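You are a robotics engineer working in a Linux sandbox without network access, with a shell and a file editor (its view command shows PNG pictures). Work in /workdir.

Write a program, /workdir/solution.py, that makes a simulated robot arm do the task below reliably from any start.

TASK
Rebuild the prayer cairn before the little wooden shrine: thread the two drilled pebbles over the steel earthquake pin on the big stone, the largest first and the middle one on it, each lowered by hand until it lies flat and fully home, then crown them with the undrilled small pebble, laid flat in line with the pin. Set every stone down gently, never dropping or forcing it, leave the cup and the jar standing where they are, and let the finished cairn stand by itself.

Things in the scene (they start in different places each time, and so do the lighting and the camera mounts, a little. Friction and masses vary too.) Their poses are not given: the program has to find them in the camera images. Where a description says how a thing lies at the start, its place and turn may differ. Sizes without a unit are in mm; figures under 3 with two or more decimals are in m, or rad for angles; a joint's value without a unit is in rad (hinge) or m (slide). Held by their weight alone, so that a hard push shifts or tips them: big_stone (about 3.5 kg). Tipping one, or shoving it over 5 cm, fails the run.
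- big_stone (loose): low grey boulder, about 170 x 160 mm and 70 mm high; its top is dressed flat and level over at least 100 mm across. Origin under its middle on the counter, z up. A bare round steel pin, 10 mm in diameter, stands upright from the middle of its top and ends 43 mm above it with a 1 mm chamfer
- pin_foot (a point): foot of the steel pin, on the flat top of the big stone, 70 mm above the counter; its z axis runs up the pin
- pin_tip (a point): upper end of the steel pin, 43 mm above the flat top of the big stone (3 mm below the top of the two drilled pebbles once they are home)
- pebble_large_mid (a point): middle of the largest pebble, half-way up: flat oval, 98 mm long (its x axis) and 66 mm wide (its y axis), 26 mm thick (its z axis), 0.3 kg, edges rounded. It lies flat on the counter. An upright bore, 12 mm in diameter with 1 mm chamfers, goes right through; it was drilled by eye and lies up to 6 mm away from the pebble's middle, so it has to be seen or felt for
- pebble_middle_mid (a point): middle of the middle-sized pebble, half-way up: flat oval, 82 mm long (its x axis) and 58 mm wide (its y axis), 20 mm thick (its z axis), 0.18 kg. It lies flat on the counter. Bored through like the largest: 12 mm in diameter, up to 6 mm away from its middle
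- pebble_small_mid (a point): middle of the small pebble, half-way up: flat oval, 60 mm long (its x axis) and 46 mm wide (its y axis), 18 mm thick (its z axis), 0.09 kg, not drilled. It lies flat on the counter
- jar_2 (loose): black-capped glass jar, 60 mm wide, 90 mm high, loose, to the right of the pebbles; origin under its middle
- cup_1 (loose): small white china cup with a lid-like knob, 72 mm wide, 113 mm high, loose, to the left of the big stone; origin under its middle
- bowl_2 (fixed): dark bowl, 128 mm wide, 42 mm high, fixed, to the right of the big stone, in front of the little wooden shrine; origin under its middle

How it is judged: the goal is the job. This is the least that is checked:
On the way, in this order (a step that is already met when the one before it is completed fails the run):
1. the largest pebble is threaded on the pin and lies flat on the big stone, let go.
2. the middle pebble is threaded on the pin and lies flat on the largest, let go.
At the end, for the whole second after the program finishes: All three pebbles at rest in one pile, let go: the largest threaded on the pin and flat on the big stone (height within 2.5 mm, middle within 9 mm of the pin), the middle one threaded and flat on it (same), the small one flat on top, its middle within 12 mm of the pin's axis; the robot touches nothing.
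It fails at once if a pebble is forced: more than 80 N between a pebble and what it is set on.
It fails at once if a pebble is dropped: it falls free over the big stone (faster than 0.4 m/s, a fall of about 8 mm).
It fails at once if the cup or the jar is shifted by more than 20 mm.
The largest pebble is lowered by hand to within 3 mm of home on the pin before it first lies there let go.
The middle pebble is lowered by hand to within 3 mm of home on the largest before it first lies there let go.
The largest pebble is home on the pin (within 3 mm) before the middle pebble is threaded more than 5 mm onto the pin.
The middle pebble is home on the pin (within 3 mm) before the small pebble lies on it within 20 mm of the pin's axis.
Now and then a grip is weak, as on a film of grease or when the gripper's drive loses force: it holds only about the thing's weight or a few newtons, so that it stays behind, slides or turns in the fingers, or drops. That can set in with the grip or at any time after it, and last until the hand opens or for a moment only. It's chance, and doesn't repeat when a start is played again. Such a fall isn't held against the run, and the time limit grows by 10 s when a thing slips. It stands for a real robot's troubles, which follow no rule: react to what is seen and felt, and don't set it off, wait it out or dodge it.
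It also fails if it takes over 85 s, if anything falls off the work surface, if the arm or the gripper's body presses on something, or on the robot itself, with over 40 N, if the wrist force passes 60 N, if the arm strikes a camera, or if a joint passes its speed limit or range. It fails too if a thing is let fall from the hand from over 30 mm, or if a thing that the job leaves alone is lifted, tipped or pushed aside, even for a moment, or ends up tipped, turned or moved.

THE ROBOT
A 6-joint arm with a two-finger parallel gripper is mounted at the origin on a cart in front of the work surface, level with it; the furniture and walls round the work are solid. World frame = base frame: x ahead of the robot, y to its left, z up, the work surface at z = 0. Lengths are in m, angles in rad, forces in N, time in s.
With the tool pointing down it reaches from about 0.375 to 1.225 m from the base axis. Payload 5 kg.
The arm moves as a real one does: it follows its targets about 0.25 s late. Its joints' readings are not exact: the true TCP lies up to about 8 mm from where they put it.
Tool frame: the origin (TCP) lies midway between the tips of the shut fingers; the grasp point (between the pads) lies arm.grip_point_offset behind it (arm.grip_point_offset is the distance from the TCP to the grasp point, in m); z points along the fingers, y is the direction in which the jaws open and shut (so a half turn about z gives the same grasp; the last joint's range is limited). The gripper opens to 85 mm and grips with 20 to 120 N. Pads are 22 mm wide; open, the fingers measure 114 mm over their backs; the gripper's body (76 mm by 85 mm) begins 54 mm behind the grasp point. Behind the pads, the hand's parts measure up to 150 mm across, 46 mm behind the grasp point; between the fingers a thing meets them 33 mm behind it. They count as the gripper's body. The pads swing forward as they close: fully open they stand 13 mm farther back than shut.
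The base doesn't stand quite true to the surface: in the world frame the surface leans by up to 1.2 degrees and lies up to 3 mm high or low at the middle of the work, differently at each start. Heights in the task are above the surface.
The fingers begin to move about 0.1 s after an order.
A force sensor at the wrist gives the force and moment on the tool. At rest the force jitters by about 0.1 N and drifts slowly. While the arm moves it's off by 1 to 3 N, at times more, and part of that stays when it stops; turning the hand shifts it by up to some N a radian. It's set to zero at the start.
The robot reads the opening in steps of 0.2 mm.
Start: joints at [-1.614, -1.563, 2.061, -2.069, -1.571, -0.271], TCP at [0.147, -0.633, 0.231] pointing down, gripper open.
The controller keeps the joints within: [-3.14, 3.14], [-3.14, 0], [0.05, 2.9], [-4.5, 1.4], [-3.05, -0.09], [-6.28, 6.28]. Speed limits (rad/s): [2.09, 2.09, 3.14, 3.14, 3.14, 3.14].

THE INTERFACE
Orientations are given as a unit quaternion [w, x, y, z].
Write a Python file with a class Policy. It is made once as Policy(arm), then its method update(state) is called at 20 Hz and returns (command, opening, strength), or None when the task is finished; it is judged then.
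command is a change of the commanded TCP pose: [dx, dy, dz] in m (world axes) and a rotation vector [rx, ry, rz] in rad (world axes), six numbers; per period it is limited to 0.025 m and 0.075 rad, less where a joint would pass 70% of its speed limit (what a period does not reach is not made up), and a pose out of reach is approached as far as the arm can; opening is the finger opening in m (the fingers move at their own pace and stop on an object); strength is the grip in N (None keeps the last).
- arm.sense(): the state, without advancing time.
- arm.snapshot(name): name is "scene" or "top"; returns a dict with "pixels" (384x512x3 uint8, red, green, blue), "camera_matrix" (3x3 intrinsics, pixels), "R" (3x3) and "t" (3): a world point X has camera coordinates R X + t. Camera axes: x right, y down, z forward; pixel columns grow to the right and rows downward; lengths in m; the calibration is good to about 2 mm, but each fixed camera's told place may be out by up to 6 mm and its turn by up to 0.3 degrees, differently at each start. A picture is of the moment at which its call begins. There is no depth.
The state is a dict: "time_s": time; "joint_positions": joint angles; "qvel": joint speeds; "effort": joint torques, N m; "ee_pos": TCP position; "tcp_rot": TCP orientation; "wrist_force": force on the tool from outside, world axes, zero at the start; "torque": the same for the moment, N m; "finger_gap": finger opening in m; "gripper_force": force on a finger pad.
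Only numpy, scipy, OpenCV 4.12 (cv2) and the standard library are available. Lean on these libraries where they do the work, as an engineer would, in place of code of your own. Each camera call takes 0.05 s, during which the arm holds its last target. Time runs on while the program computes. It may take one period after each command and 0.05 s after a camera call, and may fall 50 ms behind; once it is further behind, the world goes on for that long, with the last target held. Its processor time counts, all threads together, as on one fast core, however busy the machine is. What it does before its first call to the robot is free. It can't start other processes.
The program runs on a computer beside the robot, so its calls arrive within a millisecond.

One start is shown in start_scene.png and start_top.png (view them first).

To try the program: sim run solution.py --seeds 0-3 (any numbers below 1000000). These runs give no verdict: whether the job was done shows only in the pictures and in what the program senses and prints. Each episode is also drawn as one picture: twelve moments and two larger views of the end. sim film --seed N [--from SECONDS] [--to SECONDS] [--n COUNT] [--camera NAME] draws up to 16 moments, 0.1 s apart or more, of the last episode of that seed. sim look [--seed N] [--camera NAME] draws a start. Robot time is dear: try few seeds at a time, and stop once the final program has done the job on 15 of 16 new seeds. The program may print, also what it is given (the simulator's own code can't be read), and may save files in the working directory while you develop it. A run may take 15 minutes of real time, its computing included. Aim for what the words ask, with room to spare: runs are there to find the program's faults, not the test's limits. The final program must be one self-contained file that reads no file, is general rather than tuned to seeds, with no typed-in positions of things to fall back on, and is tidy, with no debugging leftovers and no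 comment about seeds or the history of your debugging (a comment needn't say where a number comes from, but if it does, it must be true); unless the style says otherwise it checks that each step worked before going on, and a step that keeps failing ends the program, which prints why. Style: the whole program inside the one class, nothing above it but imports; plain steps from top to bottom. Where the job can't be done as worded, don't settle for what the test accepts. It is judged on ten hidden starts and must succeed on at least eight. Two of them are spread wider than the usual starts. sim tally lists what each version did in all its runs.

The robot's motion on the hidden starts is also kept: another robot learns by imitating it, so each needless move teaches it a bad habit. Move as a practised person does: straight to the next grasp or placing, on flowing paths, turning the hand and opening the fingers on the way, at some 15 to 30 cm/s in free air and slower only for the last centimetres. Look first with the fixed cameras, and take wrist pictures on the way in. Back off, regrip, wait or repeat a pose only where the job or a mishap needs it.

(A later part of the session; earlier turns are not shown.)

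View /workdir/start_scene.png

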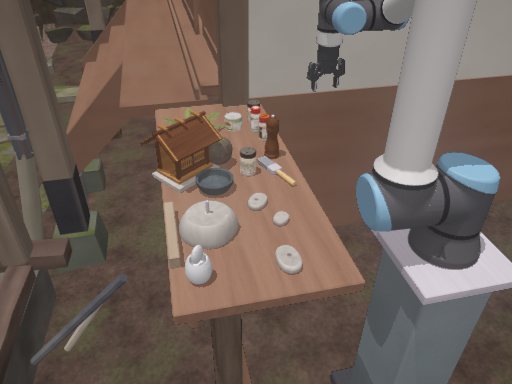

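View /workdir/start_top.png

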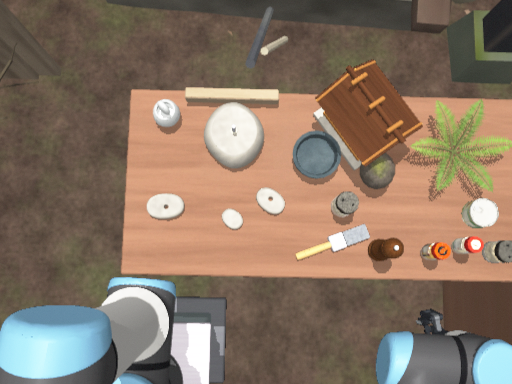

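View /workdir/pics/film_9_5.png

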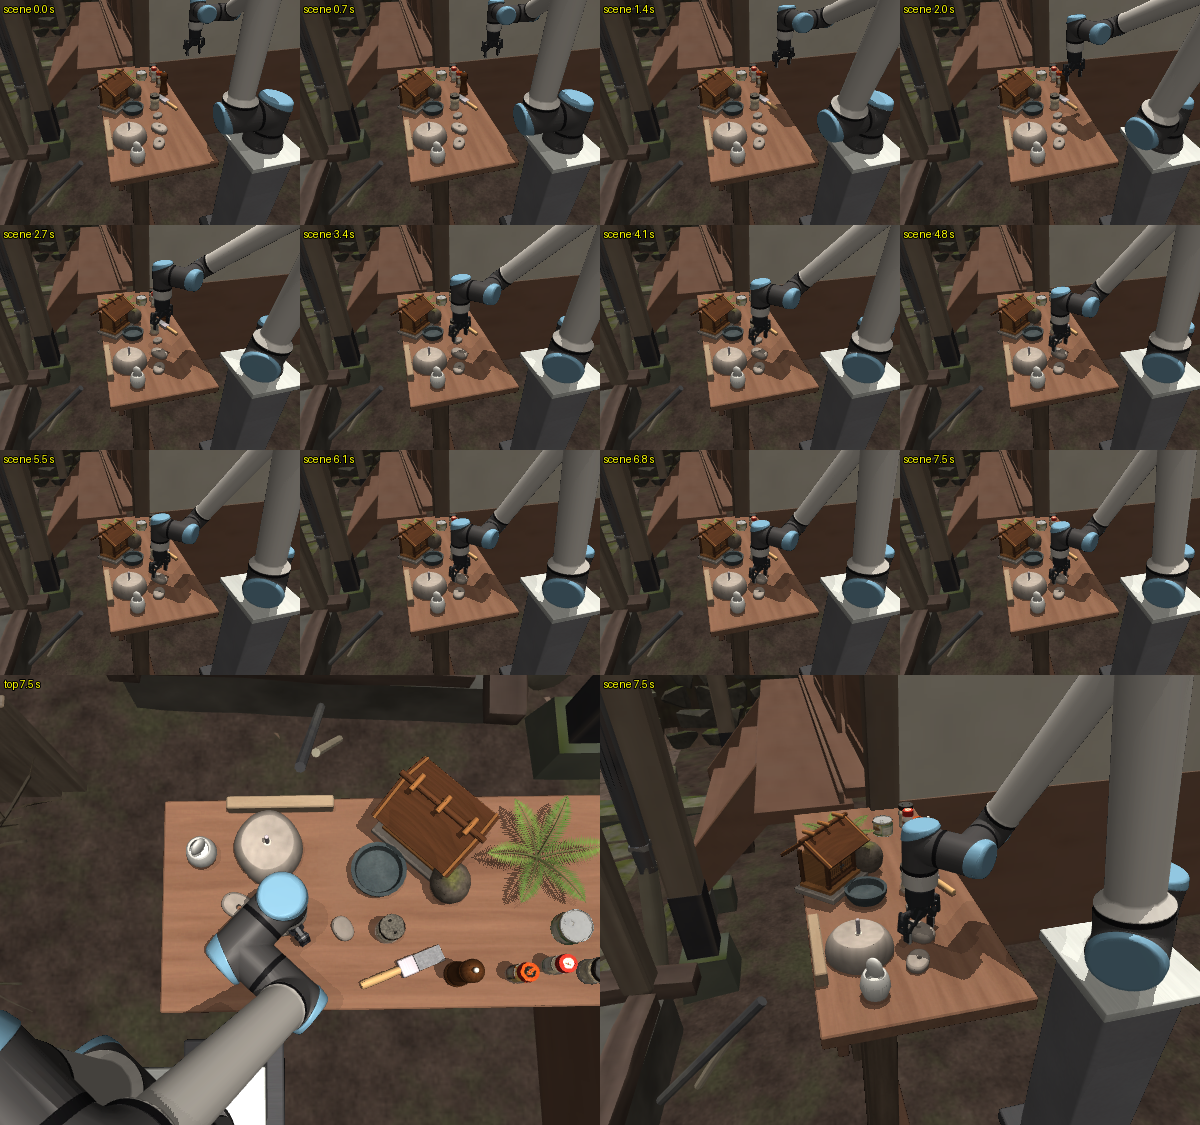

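```bash
cd /workdir; sed -i "s/s.down(.012,-.03,3)/s.down(.004,-.03,2)/; s/np.r_\[c,.005\]\],yaw,.06); s.tag='touch'/np.r_[c,.0]],yaw,.06); yield from s.wait(.4); s.tag='touch'/; s/s.down(.01,/s.down(.005,/; s/s.down(.012,g\[2\]+.06,6)/s.down(.006,g[2]+.06,6)/" e1.py
sed -i "s/if c is None: pickle.dump((s.log,s.pics),open('d\/e1.pkl','wb'))/pickle.dump(s.log[-1],s.f); s.f.flush()/; s/s.pics.append((s.tag,n,st,c))/pickle.dump((s.tag,n,st,c),s.f)/; s/s.log=\[\];/s.log=[]; s.f=open('d\/e1.pkl','wb');/" e1.py
cat > ld.py <<'E'
import pickle
def load(f):
    L,P=[],[]; f=open(f,'rb')
    while True:
        try: x=pickle.load(f)
        except Exception: return L,P
        (L if isinstance(x,dict) else P).append(x)
E
sed -i "s/L,P=pickle.load.*/from ld import load; L,P=load('d\/e1.pkl')/; s/^cv2.imwrite/for n in r: r[n]+=[r[n][0]*0]*12\ncv2.imwrite/" v3.py
sim run e1.py --seeds 5; python3 v3.py
```

View /workdir/z.png

```text
seed 5: ran (32.3 s)
  peaks (forces smoothed over 0.04 s; joint_speed as a share of its limit): {'wrist_N': 30.08, 'joint_speed': 0.48}
  printed:
    [ 0.00487628  0.00367148 -0.034     ] 0.8429678082466125
    [-0.00465769  0.00299682 -0.024     ] 0.8420047760009766
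seed 5 drawn, picture: /workdir/pics/film_10_5.png
1 run
0.00  [ 146.79 -633.23  231.35] [0. 0. 0.] [0. 0. 0.] [-9.01 -3.17 -0.77] 85.4 0
0.25 go [ 146.79 -633.23  231.34] [ 1.1   1.4  -0.01] [ 0.02 -0.19 -0.07] [-4.77  7.71  3.88] 84.9 0
0.40 go [ 147.82 -631.93  231.34] [10.   12.74 -0.08] [-0.23 -0.53  0.15] [-74.77  40.81  -3.63] 84.9 0
0.55 go [ 154.3  -623.79  231.31] [23.37 29.88 -0.19] [-0.82 -0.79  0.04] [-91.01  76.32  -0.41] 84.9 0
0.70 go [ 169.03 -605.46  231.3 ] [31.8  41.04 -0.35] [-0.06 -0.89  0.23] [-70.45  45.34 -11.39] 84.9 0
0.85 go [ 189.44 -579.97  231.27] [34.56 45.04 -0.49] [ 0.56 -0.6  -0.5 ] [-50.29   9.19 -14.27] 84.9 0
1.00 go [ 211.87 -551.78  231.17] [35.3  46.34 -0.56] [-0.89  0.34  1.12] [-27.87 -19.03 -16.73] 84.9 0
1.15 go [ 234.87 -522.69  231.  ] [35.47 46.74 -0.56] [-0.2 -0.3  1.4] [-27.93 -20.16 -14.14] 84.9 0
1.30 go [ 258.02 -493.34  230.8 ] [35.48 46.87 -0.53] [-0.11  0.7   0.13] [-26.8   -8.96 -17.44] 84.9 0
1.45 go [ 281.2  -463.91  230.58] [35.43 46.82 -1.25] [ 0.71 -0.66 -0.16] [-16.01 -16.04 -12.66] 84.9 0
1.60 go [ 304.38 -434.65  229.83] [35.2  46.31 -5.52] [ 0.36  0.42 -0.52] [-31.79 -14.99 -18.13] 84.9 0
1.75 go [ 327.38 -405.66  226.35] [ 34.95  45.43 -11.39] [-0.63 -0.85  1.52] [-6.92  6.64 -6.82] 84.9 0
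1.90 go [ 350.21 -377.26  219.33] [ 34.82  44.95 -14.92] [-0.02 -0.36  0.23] [-17.68   8.77   5.02] 84.9 0
2.05 go [ 372.93 -349.2   209.96] [ 34.8   44.81 -16.11] [ 0.91 -0.55  0.57] [-16.69 -13.98  -7.63] 84.9 0
2.20 go [ 395.61 -321.28  199.73] [ 34.82  44.81 -16.43] [-0.58  0.21 -0.17] [-7.87 12.94  7.62] 84.9 0
2.35 go [ 418.28 -293.4   189.34] [ 34.85  44.86 -16.6 ] [-1.3  -0.2   0.17] [-0.01 28.16 12.5 ] 84.9 0
2.50 go [ 440.79 -265.74  178.69] [ 30.57  39.61 -21.81] [-0.18 -0.32  0.87] [ 30.4  -29.45   9.12] 84.9 0
2.65 go [ 460.47 -241.49  164.72] [ 19.39  25.83 -34.21] [0.12 0.   1.37] [ 46.61 -68.57  -4.28] 84.9 0
2.80 go [ 473.12 -225.5   143.5 ] [  7.41  10.66 -35.88] [0.55 0.22 0.29] [ 78.56 -79.42   4.19] 84.9 0
2.95 go [ 478.35 -218.43  121.22] [  2.19   3.59 -21.22] [ 0.47 -0.18 -0.37] [ 39.97 -46.1    6.45] 84.9 0
3.10 go [ 479.82 -215.88  107.42] [ 0.71  1.04 -7.42] [-0.5  -0.05 -0.39] [13.14  5.76 25.17] 84.9 0
3.25 go [ 480.3  -215.12  102.28] [ 0.24  0.28 -2.28] [-0.39 -0.45  0.11] [-11.83   4.56  22.09] 84.9 0
3.40 go [ 480.46 -214.91  100.67] [ 0.07  0.08 -0.67] [-0.49 -0.63 -0.06] [-30.86  11.1    6.48] 84.9 0
3.65 hi [ 480.52 -214.85  100.08] [ 0.01  0.01 -0.08] [-0.46 -0.44 -0.31] [-27.    15.72   0.41] 84.9 0
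3.80 hi [ 480.54 -214.85   99.95] [-0.01  0.01 -5.31] [-0.38 -0.69 -0.02] [-37.82  15.91   5.52] 84.9 0
3.95 hi [ 480.7  -214.97   96.25] [ -0.16   0.13 -22.68] [-0.81 -0.43  0.92] [-29.02  20.8   20.76] 84.9 0
4.10 hi [ 480.88 -215.14   82.37] [ -0.35   0.3  -32.73] [-0.63 -0.42  0.81] [ 2.13 -2.2   2.52] 84.9 0
4.25 hi [ 480.82 -215.11   62.38] [ -0.28   0.27 -22.38] [0.1  0.02 0.08] [-12.41   7.88   8.9 ] 84.9 0
4.40 hi [ 480.57 -214.9    48.15] [-0.04  0.06 -8.15] [ 0.31 -0.47 -0.15] [ -5.95 -14.07  -1.54] 84.9 0
4.55 hi [ 480.51 -214.83   42.52] [ 0.03 -0.01 -2.52] [-0.4  -0.67 -0.03] [-10.48  -1.43   1.42] 84.9 0
4.70 hi [ 480.52 -214.83   40.74] [ 0.02 -0.01 -0.74] [-0.16 -0.67  0.25] [ -5.97 -22.16  -5.78] 84.9 0
4.95 lo [ 480.53 -214.84   40.09] [ 0.   -0.   -0.09] [-0.16 -0.37  0.12] [-18.77  -9.63   3.89] 84.9 0
5.10 lo [ 480.54 -214.84   40.01] [-0.   0.  -1.3] [-0.05 -0.28  0.08] [-11.71 -18.94   4.85] 84.9 0
5.25 lo [ 480.57 -214.86   39.11] [-0.04  0.03 -5.53] [-0.15 -0.37  0.54] [  1.23 -17.2   -1.07] 84.9 0
5.40 lo [ 480.6  -214.89   35.61] [ -0.07   0.05 -10.61] [-0.07 -0.31 -0.17] [-19.93  -5.82  -3.89] 84.9 0
5.55 lo [ 480.61 -214.9    29.05] [ -0.08   0.07 -13.05] [ 0.26 -0.56 -0.31] [-17.93 -15.14  -4.68] 84.9 0
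5.70 lo [ 480.6  -214.9    20.82] [ -0.07   0.06 -13.53] [ 0.18 -0.74  0.06] [-24.91 -22.72  -5.86] 84.9 0
5.85 lo [ 480.58 -214.88   12.37] [ -0.05   0.05 -10.65] [ 0.08 -0.81  0.79] [ -7.53 -13.55  -8.58] 84.9 0
6.00 lo [ 480.53 -214.84    5.64] [ 0.    0.01 -5.64] [-0.12 -0.45  0.03] [ 17.41 -12.32   2.23] 84.9 0
6.15 lo [ 480.5  -214.81    1.93] [ 0.03 -0.02 -1.93] [-0.27 -0.45 -0.07] [-14.4   -2.07   0.02] 84.9 0
6.30 lo [ 480.51 -214.82    0.59] [ 0.02 -0.01 -0.59] [-0.41 -0.53 -0.08] [-19.53   1.77   1.91] 84.9 0
6.45 lo [ 480.52 -214.83    0.17] [ 0.01 -0.01 -0.17] [-0.25 -0.42 -0.09] [3.18 2.6  6.13] 84.9 0
6.60 touch [ 480.54 -214.84    0.  ] [-0.   0.  -0.6] [-0.2  -0.3  -0.04] [-16.38   5.76   5.16] 84.9 0
6.75 touch [ 480.54 -214.84   -0.37] [-0.    0.   -0.83] [-0.05 -0.72  0.09] [ -2.58 -16.71  -4.01] 84.9 0
6.90 touch [ 480.53 -214.84   -0.89] [-0.    0.   -0.91] [-0.25 -0.41 -0.09] [-23.43  -3.24  12.15] 84.9 0
7.05 touch [ 480.53 -214.84   -1.46] [ 0.   -0.   -0.94] [-0.32 -0.53 -0.09] [-18.81   2.56   5.82] 84.9 0
7.20 touch [ 480.53 -214.84   -2.06] [ 0.   -0.   -0.94] [-0.44 -0.4   0.07] [-15.9    2.58  -0.48] 84.9 0
7.35 touch [ 480.53 -214.84   -2.66] [-0.   -0.   -0.94] [-0.39 -0.52 -0.07] [-35.24  14.95   5.11] 84.9 0
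7.50 touch [ 480.53 -214.84   -3.25] [ 0.   -0.   -0.95] [-0.16 -0.55 -0.02] [-18.71   6.15   7.68] 84.9 0
7.65 touch [ 480.53 -214.84   -3.85] [ 0.   -0.   -0.95] [-0.37 -0.46 -0.11] [-28.29   1.99  12.73] 84.9 0
7.80 touch [ 480.54 -214.84   -4.45] [-0.    0.   -0.95] [-0.6  -0.36  0.09] [-20.95  17.45  12.05] 84.9 0
7.95 touch [ 480.53 -214.84   -5.05] [ 0.   -0.   -0.95] [-0.47 -0.42 -0.19] [-19.42  21.03  22.95] 84.9 0
8.10 touch [ 480.53 -214.84   -5.65] [ 0.   -0.   -0.95] [-0.36 -0.23 -0.05] [-10.    13.39   6.21] 84.9 0
8.25 touch [ 480.53 -214.84   -6.25] [ 0.   -0.   -0.95] [-0.46 -0.17  0.14] [-13.25  22.61   5.99] 84.9 0
8.40 touch [ 480.53 -214.84   -6.86] [ 0.   -0.   -0.94] [-0.21 -0.35 -0.09] [-10.35   1.36   1.86] 84.9 0
8.55 touch [ 480.53 -214.84   -7.45] [ 0.   -0.   -0.95] [-0.11 -0.22  0.06] [-6.19 -8.27 -1.95] 84.9 0
8.70 touch [ 480.53 -214.84   -8.05] [ 0.   -0.   -0.95] [ 0.07 -0.33  0.13] [ -8.35 -15.15  -2.64] 84.9 0
8.85 touch [ 480.56 -214.85   -8.63] [-0.03  0.01 -0.97] [-1.85  0.82  5.81] [553.58 249.85  97.04] 84.9 3
8.90 touch [ 480.63 -214.86   -8.74] [-0.1   0.03  0.11] [-4.97  2.96 13.58] [1318.53  834.75  252.25] 84.9 7
8.95 touch [ 480.68 -214.87   -8.8 ] [-0.14  0.04  0.17] [-7.11  4.12 17.7 ] [1728.94 1237.04  341.36] 84.9 9
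9.00 touch [ 480.67 -214.87   -8.77] [-0.14  0.03  0.14] [-6.29  3.3  15.07] [1478.82 1155.    310.82] 84.9 7
9.05 touch [ 480.64 -214.86   -8.72] [-0.11  0.03  0.09] [-5.14  2.5  11.71] [1126.22  930.66  240.48] 84.9 6
9.10 touch [ 480.62 -214.86   -8.68] [-0.08  0.02  0.05] [-4.19  1.72  9.01] [855.51 715.83 183.1 ] 84.9 4
9.15 touch [ 480.6  -214.85   -8.65] [-0.06  0.02  0.02] [-3.2   1.3   7.04] [669.41 549.98 132.24] 84.9 3
9.20 touch [ 480.59 -214.85   -8.63] [-0.05  0.01 -0.  ] [-2.43  0.91  5.59] [528.58 430.92 116.53] 84.9 3
9.25 touch [ 480.58 -214.85   -8.61] [-0.04  0.01 -0.02] [-2.14  0.8   4.86] [445.13 360.76  93.35] 84.9 2
9.30 touch [ 480.57 -214.85   -8.6 ] [-0.04  0.01 -0.03] [-1.85  0.55  4.28] [391.13 305.54  80.53] 84.9 2
9.45 touch [ 480.56 -214.85   -8.59] [-0.03  0.01 -0.04] [-1.61  0.28  3.31] [291.59 225.06  63.11] 84.9 2
9.65 touched [ 480.56 -214.85   -8.58] [-0.03  0.01 -0.05] [-1.28  0.19  3.26] [279.02 195.24  64.66] 84.9 1
9.70 touched [ 480.56 -214.85   -8.58] [-0.03  0.01 -0.05] [-1.35  0.29  3.05] [271.13 199.28  56.56] 84.9 1
9.75 touched [ 480.56 -214.85   -8.58] [-0.03  0.01  1.46] [-1.48  0.17  3.03] [271.99 201.32  61.5 ] 84.9 1
9.80 touched [ 480.55 -214.84   -8.52] [-0.02  0.01  2.91] [-0.55 -0.31  1.  ] [55.78 56.95 18.16] 84.9 0
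9.85 touched [ 480.5  -214.8    -8.26] [ 0.04 -0.04  4.15] [-0.3  -0.41  0.27] [ 9.25  1.17 -4.77] 84.9 0
9.90 touched [ 480.5  -214.81   -7.67] [ 0.04 -0.03  5.07] [-0.41 -0.1   0.1 ] [-8.04  0.98 -1.73] 84.9 0
9.95 touched [ 480.5  -214.81   -6.82] [ 0.03 -0.03  5.72] [-0.26 -0.46 -0.17] [-18.65  -7.5   -0.86] 84.9 0
10.00 touched [ 480.51 -214.82   -5.77] [ 0.03 -0.02  6.18] [-0.33 -0.42 -0.09] [-31.74  -5.48 -12.06] 84.9 0
10.05 touched [ 480.51 -214.82   -4.58] [ 0.02 -0.01  6.5 ] [-0.26 -0.39  0.11] [-13.86   4.79  -3.14] 84.9 0
10.10 touched [ 480.52 -214.83   -3.29] [ 0.01 -0.01  5.2 ] [-0.27 -0.21  0.  ] [-13.07  -6.84  -9.85] 84.9 0
10.15 touched [ 480.54 -214.84   -1.98] [-0.   0.   3.9] [-0.05 -0.36 -0.06] [-32.94 -12.77  -0.37] 84.9 0
10.20 touched [ 480.56 -214.86   -0.87] [-0.03  0.02  2.78] [-0.17 -0.33 -0.03] [-10.74  -2.25  -3.41] 84.9 0
10.25 touched [ 480.57 -214.87   -0.02] [-0.04  0.03  1.93] [-0.25 -0.61 -0.15] [-25.23   8.33  -0.67] 84.9 0
10.30 touched [ 480.57 -214.87    0.59] [-0.04  0.03  1.32] [-0.12 -0.53 -0.39] [-28.86 -15.06  -9.08] 84.9 0
10.35 touched [ 480.57 -214.86    1.02] [-0.03  0.02  0.89] [-0.27 -0.3   0.02] [-22.48  -1.19  -3.99] 84.9 0
10.40 touched [ 480.56 -214.86    1.31] [-0.03  0.02  0.6 ] [-0.22 -0.45 -0.12] [-20.33  -5.95   4.54] 84.9 0
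10.45 close [ 480.56 -214.86    1.52] [-0.03  0.02  0.4 ] [-0.23 -0.19 -0.08] [-9.22 -4.02  3.44] 84.9 0
10.50 close [ 480.56 -214.86    1.66] [-0.03  0.02  0.26] [-0.15 -0.01 -0.09] [-2.95  4.73 -3.09] 84.9 0
10.55 close [ 480.55 -214.85    1.74] [-0.01  0.01  0.17] [-0.21 -0.21 -0.13] [-11.54  -3.95  -3.01] 79.4 0
10.60 close [ 480.54 -214.84    1.8 ] [-0.01  0.    0.12] [-0.25 -0.27 -0.25] [-9.82 -5.11  1.54] 72.8 0
10.65 close [ 480.65 -214.86    1.9 ] [-0.12  0.02  0.02] [0.88 0.67 0.97] [ 107.31 -151.58   11.81] 65.8 1
10.70 close [ 481.14 -215.37    2.54] [-0.6   0.53 -0.62] [-5.84  4.98 24.7 ] [1484.3 1792.4  -12.4] 63.6 81
10.75 close [ 481.13 -215.36    2.57] [-0.6   0.52 -0.66] [-4.02  3.7  22.01] [1111.86 1276.39   -5.44] 63.6 82
10.80 close [ 481.13 -215.36    2.58] [-0.6   0.52 -0.66] [-3.73  3.45 21.29] [1045.78 1202.    -11.35] 63.6 82
10.85 close [ 481.13 -215.36    2.58] [-0.6   0.52 -0.67] [-3.48  3.49 21.11] [1029.53 1158.61   -1.47] 63.6 82
10.90 close [ 481.13 -215.36    2.58] [-0.6   0.52 -0.67] [-3.62  3.37 20.8 ] [1012.61 1150.67    2.05] 63.6 82
10.95 close [ 481.13 -215.36    2.58] [-0.6   0.52 -0.67] [-3.42  3.37 20.89] [1015.81 1136.49   -9.44] 63.6 82
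11.00 close [ 481.13 -215.36    2.58] [-0.59  0.52 -0.67] [-3.44  3.33 20.68] [ 998.71 1127.66    0.58] 63.6 82
11.05 close [ 481.13 -215.36    2.58] [-0.59  0.52 -0.67] [-3.35  3.29 20.81] [ 997.62 1120.55    5.14] 63.6 82
11.10 close [ 481.13 -215.35    2.58] [-0.6   0.52 -0.67] [-3.41  3.41 20.65] [ 991.31 1129.42   -0.82] 63.6 82
11.15 close [ 481.13 -215.36    2.58] [-0.59  0.52 -0.67] [-3.43  3.29 20.56] [ 992.38 1120.86   -5.87] 63.6 82
11.20 close [ 481.13 -215.36    2.58] [-0.59  0.52 -0.67] [-3.36  3.43 20.6 ] [ 992.45 1114.47   -9.42] 63.6 82
11.25 close [ 481.13 -215.35    2.58] [-0.59  0.52 -0.67] [-3.51  3.33 20.71] [ 998.43 1121.79   -2.04] 63.6 82
11.30 close [ 481.13 -215.36    2.58] [-0.59  0.52 -0.67] [-3.47  3.37 20.82] [ 978.55 1119.24    1.31] 63.6 82
11.35 close [ 481.13 -215.36    2.58] [-0.59  0.52 -0.67] [-3.37  3.33 20.73] [ 983.35 1108.      0.33] 63.6 82
11.40 close [ 481.13 -215.36    2.58] [-0.6   0.52 -0.67] [-3.28  3.44 20.54] [ 981.85 1101.63    0.31] 63.6 82
11.45 close [ 481.13 -215.36    2.58] [-0.59  0.52 -0.67] [-3.49  3.4  20.68] [ 988.7  1114.37    4.19] 63.6 82
11.50 close [ 481.13 -215.36    2.58] [-0.59  0.52 -0.67] [-3.48  3.2  20.55] [ 994.56 1115.69    4.51] 63.6 82
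11.55 close [ 481.13 -215.36    2.58] [-0.59  0.52 -0.67] [-3.38  3.22 20.56] [ 989.18 1107.74    2.46] 63.6 82
11.60 close [ 481.13 -215.36    2.58] [-0.59  0.52 -0.67] [-3.59  3.37 20.67] [ 977.88 1109.7    -5.67] 63.6 82
11.75 closed [ 481.13 -215.36    2.58] [-0.59  0.52 -0.67] [-3.57  3.24 20.64] [ 987.76 1107.98    9.56] 63.6 82
11.80 closed [ 481.13 -215.36    2.58] [-0.59  0.52 -0.67] [-3.46  3.2  20.68] [ 985.   1115.17    1.58] 63.6 82
11.85 closed [ 481.13 -215.36    2.58] [-0.6   0.52  1.12] [-3.43  3.33 20.78] [ 985.67 1111.37   -2.64] 63.6 82
11.90 closed [ 481.12 -215.35    2.65] [-0.59  0.51  4.62] [-0.75  1.17 13.98] [446.24 382.11   4.41] 63.4 84
12.05 closed [ 480.3  -214.63    5.58] [ 0.24 -0.21 23.12] [-0.21 -0.04 -3.95] [ 1.1  12.56  2.1 ] 63.4 88
12.20 closed [ 480.34 -214.69   19.95] [ 0.2  -0.15 44.46] [ 0.07 -0.41 -3.44] [ 28.33 -11.52  10.22] 63.4 88
12.35 closed [ 480.8  -215.11   47.07] [-0.27  0.27 54.84] [-0.06  0.18 -3.23] [ 5.05 -6.81 14.46] 63.4 88
12.50 closed [ 481.25 -215.51   80.64] [-0.72  0.67 48.31] [-0.27 -0.47 -2.63] [-13.12  -9.56   4.64] 63.4 88
12.65 closed [ 481.3  -215.53  110.72] [-0.76  0.69 29.2 ] [-0.11 -0.76 -2.36] [-6.57 -3.37  0.74] 63.4 88
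12.80 closed [ 480.99 -215.23  129.27] [-0.46  0.4  10.73] [-0.08 -0.53 -1.65] [ 0.2  -3.09 19.05] 63.4 88
12.95 closed [ 480.64 -214.91  136.54] [-0.1   0.07  3.46] [-0.23 -0.5  -2.86] [ -8.31 -21.75   2.48] 63.4 88
13.10 closed [ 480.46 -214.75  138.82] [ 0.08 -0.08  1.18] [-0.44 -0.14 -3.11] [-3.58 11.29  4.54] 63.4 88
13.25 closed [ 480.41 -214.71  139.51] [ 0.12 -0.13  0.49] [-0.36 -0.54 -3.22] [-18.53  -1.83  -2.99] 63.4 88
13.50 lifted [ 480.37 -214.68  139.74] [1.9  0.26 0.26] [-0.23 -0.65 -3.22] [-29.37 -16.37  -4.46] 63.4 88
13.65 lifted [ 482.   -214.26  139.74] [15.9   3.58  0.26] [-1.01 -0.7  -3.1 ] [-35.67 104.79   6.06] 63.4 88
13.80 lifted [ 492.09 -211.96  139.8 ] [37.07  8.75  0.2 ] [-1.46 -0.54 -3.  ] [-23.49 152.34   8.21] 63.4 88
13.95 lifted [ 514.8  -206.96  140.07] [50.84 12.48 -0.07] [-0.59 -0.33 -2.86] [-15.26 112.05  22.93] 63.4 88
14.10 lifted [ 546.36 -199.89  140.33] [55.74 14.12 -0.33] [-1.44  0.94 -2.86] [23.54 40.1  20.  ] 63.4 88
14.25 lifted [ 581.16 -191.81  140.27] [50.68 13.16 -4.92] [ 1.49  0.08 -3.18] [ 30.66 -79.65 -11.88] 63.4 88
14.40 lifted [ 612.78 -184.14  137.6 ] [33.16  8.85 -8.42] [ 1.96 -0.37 -2.03] [  37.74 -194.73  -23.85] 63.4 88
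14.55 lifted [ 633.68 -178.67  132.39] [13.49  3.68 -6.81] [ 1.5  -0.1  -2.41] [  54.95 -223.63  -21.54] 63.4 88
14.70 lifted [ 642.65 -176.09  127.89] [ 4.51  1.09 -2.31] [ 1.15 -0.01 -3.1 ] [  15.25 -156.08  -37.46] 63.4 88
14.85 lifted [ 645.65 -175.23  126.1 ] [ 1.51  0.23 -0.51] [ 0.76 -0.02 -2.57] [  59.   -106.79   -9.66] 63.4 88
15.00 lifted [ 646.57 -174.97  125.55] [ 0.59 -0.02  0.03] [ 0.63 -0.11 -2.54] [ 29.94 -73.35 -12.1 ] 63.4 88
15.15 lifted [ 646.85 -174.9   125.39] [ 0.31 -0.09  0.19] [ 0.47 -0.02 -2.71] [ 27.44 -57.93 -20.73] 63.4 88
15.40 hover [ 646.95 -174.87  125.34] [1.62 0.41 0.25] [ 0.46 -0.08 -2.74] [ 30.97 -72.39 -18.9 ] 63.4 88
15.55 hover [ 647.87 -174.53  125.32] [4.94 1.63 0.26] [ 0.29 -0.05 -2.93] [ 17.3  -37.45 -13.82] 63.4 88
15.70 hover [ 650.77 -173.46  125.33] [6.26 2.14 0.25] [ 0.56 -0.44 -3.36] [  9.47 -55.21 -33.48] 63.4 88
15.85 hover [ 654.23 -172.19  125.34] [2.8  0.87 0.24] [ 1.11  0.   -3.  ] [  56.8  -106.24   -6.45] 63.4 88
16.00 hover [ 655.99 -171.53  125.33] [1.05 0.21 0.25] [ 0.58 -0.18 -2.82] [ 23.74 -84.   -14.06] 63.4 88
16.15 hover [ 656.58 -171.3   125.32] [ 0.46 -0.02  0.26] [ 0.53 -0.29 -2.85] [ 20.27 -63.03 -10.82] 63.4 88
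16.40 tip [ 656.81 -171.22  125.27] [ 0.23 -0.1  -0.44] [ 0.67 -0.23 -3.05] [ 14.07 -66.61 -21.5 ] 63.4 88
16.55 tip [ 656.84 -171.21  124.86] [ 0.2  -0.11 -0.77] [ 0.75 -0.23 -2.96] [ 28.6  -85.5  -29.37] 63.4 88
16.70 tip [ 656.84 -171.2   124.21] [ 0.2  -0.12 -0.88] [ 0.76 -0.01 -2.91] [ 31.53 -81.77 -12.73] 63.4 88
16.85 tip [ 656.84 -171.2   123.5 ] [ 0.2  -0.12 -0.91] [ 0.59 -0.19 -2.72] [ 19.57 -77.68 -19.34] 63.4 88
17.00 tip [ 656.84 -171.2   122.76] [ 0.2  -0.12 -0.92] [ 0.76  0.01 -2.58] [ 25.55 -83.1  -22.24] 63.4 88
17.15 tip [ 656.84 -171.2   122.01] [ 0.2  -0.12 -0.93] [ 0.85 -0.34 -2.59] [ 17.1  -74.31 -13.77] 63.4 88
17.30 tip [ 656.84 -171.2   121.26] [ 0.2  -0.12 -0.93] [ 0.79  0.02 -2.59] [ 32.02 -83.8   -8.1 ] 63.4 88
17.45 tip [ 656.84 -171.2   120.51] [ 0.2  -0.12 -0.93] [ 0.64 -0.   -2.95] [ 24.81 -78.75 -15.86] 63.4 88
17.60 tip [ 656.84 -171.2   119.76] [ 0.2  -0.12 -0.93] [ 0.67 -0.03 -3.06] [ 33.35 -65.43 -10.58] 63.4 88
17.75 tip [ 656.84 -171.2   119.01] [ 0.2  -0.12 -0.93] [ 0.91  0.08 -3.42] [ 12.43 -74.92 -20.2 ] 63.4 88
17.90 tip [ 656.84 -171.2   118.26] [ 0.2  -0.12 -0.93] [ 0.79 -0.21 -3.35] [ 23.27 -84.07 -16.99] 63.4 88
18.05 tip [ 656.92 -171.25  117.65] [ 0.11 -0.07 -1.06] [-0.22  0.8   1.54] [211.27 330.27 -26.61] 63.4 88
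18.15 tip [ 657.06 -171.32  117.44] [-0.02  0.    0.21] [-1.74  1.01  5.22] [391.98 747.5  -31.06] 63.4 89
18.20 tip [ 657.09 -171.34  117.47] [-0.05  0.02  0.18] [-1.38  0.81  4.55] [341.28 639.78 -39.49] 63.4 89
18.35 tip [ 657.06 -171.32  117.6 ] [-0.03  0.    0.05] [-0.36  0.59  2.31] [201.63 352.96 -23.23] 63.4 89
18.50 tip [ 657.04 -171.31  117.65] [-0.   -0.01 -0.01] [-0.1   0.33  1.43] [156.51 234.3  -22.69] 63.4 88
18.65 tip [ 657.03 -171.31  117.67] [ 0.   -0.01 -0.02] [0.05 0.23 1.27] [147.31 203.49 -19.9 ] 63.4 88
18.85 ontip [ 657.03 -171.31  117.68] [ 0.01 -0.01 -0.03] [0.   0.33 1.1 ] [134.78 180.19 -19.48] 63.4 88
18.90 ontip [ 657.03 -171.31  117.68] [ 0.01 -0.01 -0.03] [0.07 0.29 1.08] [129.86 184.12 -20.14] 63.4 88
18.95 ontip [ 657.03 -171.31  117.68] [ 0.01 -0.01  0.18] [-0.06  0.35  1.03] [132.71 180.25 -19.36] 63.4 88
19.00 ontip [ 657.03 -171.31  117.68] [-0.11  0.06  0.46] [0.08 0.18 0.92] [126.39 161.77 -22.64] 63.4 88
19.05 ontip [ 657.02 -171.3   117.72] [-0.4   0.25  0.71] [0.34 0.12 0.18] [ 85.33  67.04 -25.4 ] 63.4 88
19.10 ontip [ 656.97 -171.28  117.79] [-0.84  0.54  0.92] [ 0.94 -0.22 -0.83] [  -5.76 -103.99  -19.45] 63.4 88
19.15 ontip [ 656.86 -171.21  117.9 ] [-1.39  0.9   1.1 ] [ 0.98 -0.25 -2.01] [ -36.26 -142.86  -12.6 ] 63.4 88
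19.20 ontip [ 656.61 -171.06  118.01] [-1.8   1.17  1.28] [ 0.76  0.   -2.72] [  7.57 -93.53 -13.09] 63.4 88
19.25 ontip [ 656.25 -170.83  118.15] [-2.11  1.37  1.42] [ 0.72 -0.04 -2.89] [ 31.48 -78.58  -2.42] 63.4 88
19.30 ontip [ 655.83 -170.56  118.36] [-2.35  1.53  1.29] [ 0.96 -0.05 -2.96] [  3.   -96.94 -17.08] 63.4 88
19.35 ontip [ 655.36 -170.25  118.6 ] [-2.42  1.57  1.05] [ 1.19  0.16 -2.96] [ 26.62 -92.25 -21.48] 63.4 88
19.40 ontip [ 654.83 -169.91  118.82] [-2.26  1.47  0.83] [ 0.88 -0.05 -2.71] [  25.02 -101.34  -23.56] 63.4 88
19.45 ontip [ 654.29 -169.56  118.99] [-1.9   1.24  0.66] [ 0.99 -0.08 -2.54] [  16.8  -101.37  -32.  ] 63.4 88
19.50 ontip [ 653.78 -169.23  119.11] [-1.4   0.91  0.53] [ 0.96 -0.26 -3.08] [ 18.63 -99.95 -31.52] 63.4 88
19.55 ontip [ 653.34 -168.95  119.2 ] [-0.96  0.62  0.44] [ 1.26 -0.28 -2.8 ] [  12.84 -106.8   -32.66] 63.4 88
19.60 ontip [ 652.99 -168.72  119.27] [-0.61  0.4   0.38] [ 1.14 -0.11 -2.82] [  18.01 -105.39  -35.43] 63.4 88
19.65 ontip [ 652.74 -168.56  119.31] [-0.36  0.23  0.34] [ 1.16  0.   -2.82] [  32.06 -111.13  -33.8 ] 63.4 88
19.70 ontip [ 652.56 -168.44  119.34] [-0.18  0.12  0.31] [ 1.19 -0.06 -2.75] [  32.46 -121.2   -25.13] 63.4 88
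19.75 ontip [ 652.44 -168.37  119.36] [-0.06  0.04  0.29] [ 1.45 -0.17 -2.55] [  23.84 -131.32  -20.28] 63.4 88
19.80 ontip [ 652.35 -168.31  119.37] [ 0.03 -0.01  0.28] [ 1.49  0.01 -2.41] [  28.88 -110.75  -27.65] 63.4 88
19.85 ontip [ 652.29 -168.28  119.38] [ 0.09 -0.05  0.27] [ 1.24 -0.12 -2.76] [  25.27 -118.42  -29.62] 63.4 88
19.90 ontip [ 652.26 -168.25  119.38] [ 0.12 -0.07  0.26] [ 1.19 -0.17 -2.72] [  15.05 -131.37  -34.15] 63.4 88
19.95 ontip [ 652.23 -168.24  119.39] [ 0.15 -0.09  0.26] [ 1.27 -0.31 -2.67] [  23.08 -114.83  -33.89] 63.4 88
20.20 ins [ 652.19 -168.21  119.32] [ 0.19 -0.11 -0.58] [ 1.06 -0.16 -2.52] [  29.7  -118.3   -52.09] 63.4 88
20.35 ins [ 652.19 -168.21  118.83] [ 0.19 -0.11 -0.98] [ 1.07 -0.31 -2.71] [ 16.85 -97.08 -31.01] 63.4 88
20.50 ins [ 652.18 -168.21  118.06] [ 0.2  -0.12 -1.11] [ 1.17 -0.17 -2.79] [  28.13 -107.55  -33.86] 63.4 88
20.65 ins [ 652.18 -168.2   117.2 ] [ 0.2  -0.12 -1.15] [ 1.17 -0.43 -2.84] [  14.45 -107.67  -35.92] 63.4 88
20.80 ins [ 652.18 -168.2   116.31] [ 0.2  -0.12 -1.16] [ 0.73 -0.27 -2.75] [  5.97 -98.6  -25.6 ] 63.4 88
20.95 ins [ 652.2  -168.21  115.43] [ 0.18 -0.11 -1.18] [ 1.25 -0.39 -2.52] [  -6.26 -172.9   -20.99] 63.4 88
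21.10 ins [ 652.23 -168.23  114.56] [ 0.15 -0.1  -1.21] [ 1.51 -0.3  -2.32] [  -8.21 -264.7   -27.68] 63.4 88
21.25 ins [ 652.25 -168.23  113.68] [ 0.13 -0.09 -1.23] [ 1.97 -0.42 -2.19] [  -9.2  -317.25  -26.17] 63.4 88
21.40 ins [ 652.27 -168.24  112.79] [ 0.11 -0.08 -1.25] [ 2.06 -0.1  -2.34] [ -17.48 -350.23  -12.36] 63.4 88
21.55 ins [ 652.28 -168.25  111.91] [ 0.1  -0.08 -1.26] [ 2.06 -0.36 -2.32] [ -12.38 -383.53  -28.48] 63.4 88
21.70 ins [ 652.3  -168.25  111.02] [ 0.08 -0.07 -1.27] [ 2.11 -0.37 -2.46] [ -25.96 -417.29  -10.06] 63.4 88
21.85 ins [ 652.31 -168.26  110.12] [ 0.07 -0.07 -1.28] [ 2.24 -0.07 -2.55] [ -24.68 -411.24   -6.34] 63.4 88
22.00 ins [ 652.32 -168.26  109.23] [ 0.06 -0.06 -1.29] [ 2.23 -0.36 -2.47] [ -17.25 -436.34  -12.12] 63.4 88
22.15 ins [ 652.32 -168.26  108.34] [ 0.06 -0.06 -1.3 ] [ 2.23  0.05 -2.19] [ -19.51 -452.88   -7.45] 63.4 88
22.30 ins [ 652.33 -168.27  107.45] [ 0.05 -0.06 -1.3 ] [ 2.39  0.18 -2.53] [ -13.43 -470.61    1.75] 63.4 88
22.45 ins [ 652.34 -168.27  106.56] [ 0.04 -0.05 -1.31] [ 2.3  -0.08 -2.34] [ -41.34 -492.56  -11.  ] 63.4 88
22.60 ins [ 652.35 -168.27  105.66] [ 0.03 -0.05 -1.32] [ 2.2  -0.23 -2.14] [ -33.87 -484.22    0.51] 63.4 88
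22.75 ins [ 652.35 -168.28  104.77] [ 0.03 -0.05 -1.32] [ 2.44 -0.12 -2.41] [ -29.43 -521.61   -5.54] 63.4 88
22.90 ins [ 652.36 -168.28  103.88] [ 0.02 -0.04 -1.33] [ 2.34 -0.2  -2.37] [ -44.54 -529.79   -9.38] 63.4 88
23.05 ins [ 652.37 -168.28  102.98] [ 0.01 -0.04 -1.34] [ 2.46 -0.28 -2.41] [ -46.94 -546.69  -12.53] 63.4 88
23.20 ins [ 652.38 -168.28  102.09] [ 0.   -0.04 -1.34] [ 2.4  -0.33 -2.43] [ -58.86 -568.27  -17.18] 63.4 88
23.35 ins [ 652.38 -168.29  101.19] [-0.   -0.04 -1.35] [ 2.38 -0.39 -2.26] [ -47.39 -566.9    -5.16] 63.4 88
23.50 ins [ 652.39 -168.29  100.3 ] [-0.01 -0.03 -1.35] [ 2.63 -0.24 -2.04] [ -60.32 -593.56  -16.81] 63.4 88
23.65 ins [ 652.39 -168.29   99.41] [-0.01 -0.03 -1.36] [ 2.4  -0.53 -2.42] [ -72.38 -600.48   -6.26] 63.4 88
23.80 ins [ 652.4  -168.3    98.51] [-0.02 -0.03 -1.37] [ 2.72 -0.72 -2.37] [ -83.66 -614.89  -17.01] 63.4 88
23.95 ins [ 652.41 -168.3    97.62] [-0.03 -0.02 -1.37] [ 2.49 -0.7  -2.25] [ -85.18 -621.9   -17.95] 63.4 88
24.10 ins [ 652.41 -168.3    96.72] [-0.03 -0.02 -1.38] [ 2.64 -0.78 -2.33] [ -89.41 -628.11  -20.12] 63.4 88
24.25 ins [ 652.42 -168.3    95.83] [-0.04 -0.02 -1.38] [ 2.83 -0.49 -2.2 ] [ -82.55 -654.24  -24.13] 63.4 88
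24.40 ins [ 652.43 -168.31   94.93] [-0.05 -0.02 -1.39] [ 2.73 -0.3  -2.35] [ -75.49 -649.47   -4.11] 63.4 88
24.55 ins [ 652.43 -168.31   94.04] [-0.05 -0.01 -1.4 ] [ 2.83 -0.46 -2.38] [ -83.44 -666.18   -6.26] 63.4 88
24.70 ins [ 652.44 -168.31   93.15] [-0.06 -0.01 -1.4 ] [ 2.89 -0.48 -2.34] [ -83.21 -680.51  -10.8 ] 63.4 88
24.85 ins [ 652.44 -168.32   92.25] [-0.06 -0.01 -1.41] [ 3.41 -0.72 -2.38] [ -84.77 -714.96  -11.99] 63.4 88
25.00 ins [ 652.45 -168.32   91.36] [-0.07 -0.01 -1.41] [ 3.1  -0.52 -2.38] [ -78.79 -714.96  -20.54] 63.4 88
25.15 ins [ 652.45 -168.32   90.46] [-0.07 -0.   -1.41] [ 3.36 -0.75 -2.33] [-105.45 -737.53  -20.48] 63.4 88
25.30 ins [ 652.45 -168.32   89.56] [-0.07 -0.   -1.42] [ 3.37 -0.65 -2.24] [ -93.38 -727.44  -14.1 ] 63.4 88
25.45 ins [ 652.46 -168.32   88.66] [-0.08 -0.   -1.42] [ 3.24 -0.38 -2.21] [ -82.66 -733.01   -9.36] 63.4 88
25.60 ins [ 652.46 -168.32   87.77] [-0.08 -0.   -1.42] [ 3.15 -0.58 -2.19] [ -84.8  -740.24   -6.13] 63.4 88
25.75 ins [ 652.46 -168.32   86.87] [-0.08 -0.   -1.42] [ 3.14 -0.29 -2.04] [ -80.58 -750.67    0.51] 63.4 88
25.90 ins [ 652.46 -168.32   85.97] [-0.08 -0.   -1.42] [ 3.   -0.47 -2.1 ] [ -78.67 -739.68   -9.04] 63.4 88
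26.05 ins [ 652.47 -168.33   85.07] [-0.09  0.   -1.43] [ 3.28 -0.51 -2.09] [ -79.86 -756.87   -7.56] 63.4 88
26.20 ins [ 652.47 -168.33   84.18] [-0.09  0.   -1.43] [ 3.4  -0.43 -1.99] [ -94.98 -771.51  -14.64] 63.4 88
26.35 ins [ 652.47 -168.33   83.28] [-0.09  0.   -1.43] [ 3.39 -0.35 -2.15] [ -88.04 -771.63  -15.4 ] 63.4 88
26.50 ins [ 652.47 -168.33   82.38] [-0.09  0.   -1.43] [ 3.73 -0.24 -2.1 ] [ -78.54 -786.68   -8.52] 63.4 88
26.65 ins [ 652.48 -168.33   81.48] [-0.1   0.01 -1.44] [ 3.54 -0.33 -2.13] [ -76.37 -786.56  -14.93] 63.4 88
26.80 ins [ 652.48 -168.33   80.58] [-0.1   0.01 -1.44] [ 3.15 -0.29 -2.17] [ -70.13 -769.56    2.48] 63.4 88
26.95 ins [ 652.48 -168.33   79.68] [-0.1   0.01 -1.44] [ 3.41 -0.12 -1.81] [ -70.61 -783.42   -1.01] 63.4 88
27.10 ins [ 652.48 -168.33   78.79] [-0.1   0.01 -1.44] [ 3.57 -0.59 -2.01] [ -84.81 -812.38  -16.  ] 63.4 88
27.25 ins [ 652.49 -168.33   77.89] [-0.11  0.01 -1.44] [ 3.23 -0.54 -2.07] [ -84.14 -796.15  -14.48] 63.4 88
27.40 ins [ 652.49 -168.33   76.99] [-0.11  0.01 -1.45] [ 3.39 -0.47 -2.11] [ -73.98 -787.49   -8.98] 63.4 88
27.55 ins [ 652.49 -168.34   76.09] [-0.11  0.01 -1.45] [ 3.36 -0.49 -1.93] [ -91.45 -813.52  -12.76] 63.4 88
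27.70 ins [ 652.5  -168.34   75.21] [-0.12  0.02 -1.46] [ 2.44 -0.96 -0.26] [-153.92 -550.86   20.13] 63.4 88
27.75 ins [ 652.51 -168.41   74.98] [-0.13  0.09 -1.53] [-0.02 -1.06  4.39] [-62.55 299.29  67.34] 63.4 89
27.80 ins [ 652.53 -168.47   74.83] [-0.15  0.14  0.15] [-4.85  1.32 13.65] [ 670.22 1912.66   49.55] 63.4 90
27.85 ins [ 652.55 -168.49   74.8 ] [-0.17  0.16  0.18] [-6.77  2.16 16.72] [ 966.82 2562.41   30.38] 63.4 90
27.90 ins [ 652.54 -168.47   74.85] [-0.16  0.15  0.13] [-4.42  1.16 11.62] [ 602.19 1777.18   47.25] 63.4 90
27.95 ins [ 652.53 -168.46   74.9 ] [-0.15  0.13  0.07] [-2.27  0.07  7.34] [ 317.5  1057.86   52.09] 63.4 89
28.00 ins [ 652.52 -168.44   74.95] [-0.14  0.12  0.03] [-0.67 -0.4   4.66] [151.39 542.7   45.46] 63.4 89
28.15 ins [ 652.51 -168.41   75.03] [-0.12  0.09 -0.05] [ 1.27 -0.98  1.21] [ -51.79 -126.88   37.32] 63.4 88
28.30 ins [ 652.5  -168.4    75.06] [-0.12  0.08 -0.09] [ 1.99 -0.9   0.17] [ -98.39 -322.1    28.93] 63.4 88
28.45 ins [ 652.5  -168.4    75.07] [-0.12  0.08 -0.1 ] [ 2.14 -0.92 -0.06] [-104.2  -372.23   18.36] 63.4 88
28.60 ins [ 652.5  -168.4    75.08] [-0.12  0.07 -0.1 ] [ 2.06 -0.9  -0.25] [-115.23 -389.94    6.16] 63.4 88
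28.75 home [ 652.5  -168.4    75.08] [-0.12  0.08 -0.1 ] [ 2.2  -0.93 -0.17] [-119.06 -397.37   14.68] 63.4 88
28.80 home [ 652.5  -168.4    75.08] [-0.12  0.08 -0.1 ] [ 2.19 -1.06 -0.27] [-112.76 -395.58   21.89] 63.4 88
28.85 home [ 652.41 -168.33   74.99] [-0.03  0.01 -0.01] [ 0.94 -0.08  0.06] [ 12.18 -64.91 -20.73] 69.1 0
28.90 home [ 652.37 -168.32   74.97] [ 0.01 -0.    0.  ] [ 0.63 -0.29 -0.03] [  1.61 -61.63 -19.13] 75.9 0
28.95 home [ 652.37 -168.32   74.98] [ 0.02 -0.01  0.  ] [ 0.69 -0.19 -0.07] [  1.24 -65.77 -25.36] 82.3 0
29.00 home [ 652.37 -168.31   74.98] [ 0.01 -0.01 -0.  ] [ 0.58 -0.21 -0.06] [ -1.36 -70.1  -15.94] 84.9 0
29.05 home [ 652.37 -168.31   74.98] [ 0.01 -0.01 -0.  ] [ 0.6  -0.15  0.06] [  4.86 -69.07 -25.05] 84.9 0
29.10 home [ 652.36 -168.31   74.98] [ 0.02 -0.01 -0.  ] [ 0.77 -0.16 -0.15] [  8.02 -66.05 -15.18] 84.9 0
29.15 home [ 652.36 -168.31   74.98] [ 0.02 -0.01 -0.  ] [ 0.68 -0.31  0.07] [ 12.66 -56.36 -13.27] 84.9 0
29.20 home [ 652.36 -168.31   74.98] [ 0.02 -0.01 -0.  ] [ 0.8  -0.32  0.02] [  0.11 -59.91 -18.47] 84.9 0
29.25 home [ 652.37 -168.31   74.98] [ 0.01 -0.01 -0.  ] [ 0.8  -0.24  0.  ] [  7.84 -64.27 -17.4 ] 84.9 0
29.30 home [ 652.36 -168.31   74.98] [ 0.02 -0.01 -0.  ] [ 0.66 -0.28 -0.  ] [  4.8  -58.14 -15.63] 84.9 0
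29.35 home [ 652.36 -168.31   74.98] [ 0.02 -0.01 -0.  ] [ 0.65 -0.29 -0.01] [  3.56 -62.06 -24.13] 84.9 0
29.40 home [ 652.36 -168.31   74.98] [ 0.02 -0.01 -0.  ] [ 0.81 -0.28  0.02] [  0.33 -61.93 -20.95] 84.9 0
29.45 home [ 652.37 -168.31   74.98] [ 0.02 -0.01 -0.  ] [ 0.73 -0.3  -0.02] [  5.39 -57.54 -12.22] 84.9 0
29.50 home [ 652.36 -168.31   74.98] [ 0.02 -0.01 -0.  ] [ 0.8  -0.28 -0.08] [  5.35 -68.78 -13.51] 84.9 0
29.70 open [ 652.37 -168.31   74.98] [ 0.01 -0.01 -0.  ] [ 0.66 -0.12 -0.03] [  1.05 -62.38 -26.88] 84.9 0
29.85 open [ 652.29 -168.27   75.44] [ 0.09 -0.05 10.25] [ 0.57 -0.47 -0.38] [  3.68 -55.1  -26.69] 84.9 0
30.00 open [ 652.2  -168.24   82.04] [ 0.18 -0.08 30.44] [ 1.36  0.06 -0.25] [ 19.17 -91.27 -25.51] 84.9 0
30.15 open [ 652.37 -168.35  100.96] [ 0.01  0.02 47.23] [ 0.93 -0.31 -1.12] [ -3.71 -51.8  -22.53] 84.9 0
30.30 open [ 652.88 -168.61  129.71] [-0.5   0.29 39.91] [ 1.14 -0.09  0.5 ] [ 23.59 -80.22 -12.29] 84.9 0
30.45 open [ 653.01 -168.66  154.77] [-0.63  0.33 20.21] [0.71 0.19 1.15] [ 17.06 -86.13 -12.18] 84.9 0
30.60 open [ 652.79 -168.53  168.27] [-0.41  0.21  6.71] [0.83 0.31 1.14] [ 21.66 -56.79  -6.36] 84.9 0
30.75 open [ 652.53 -168.39  172.96] [-0.15  0.07  2.01] [1.02 0.08 0.03] [ 28.44 -54.13  -9.73] 84.9 0
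30.90 open [ 652.42 -168.34  174.39] [-0.04  0.02  0.59] [ 0.88 -0.12 -0.25] [ 12.45 -73.42 -29.26] 84.9 0
```

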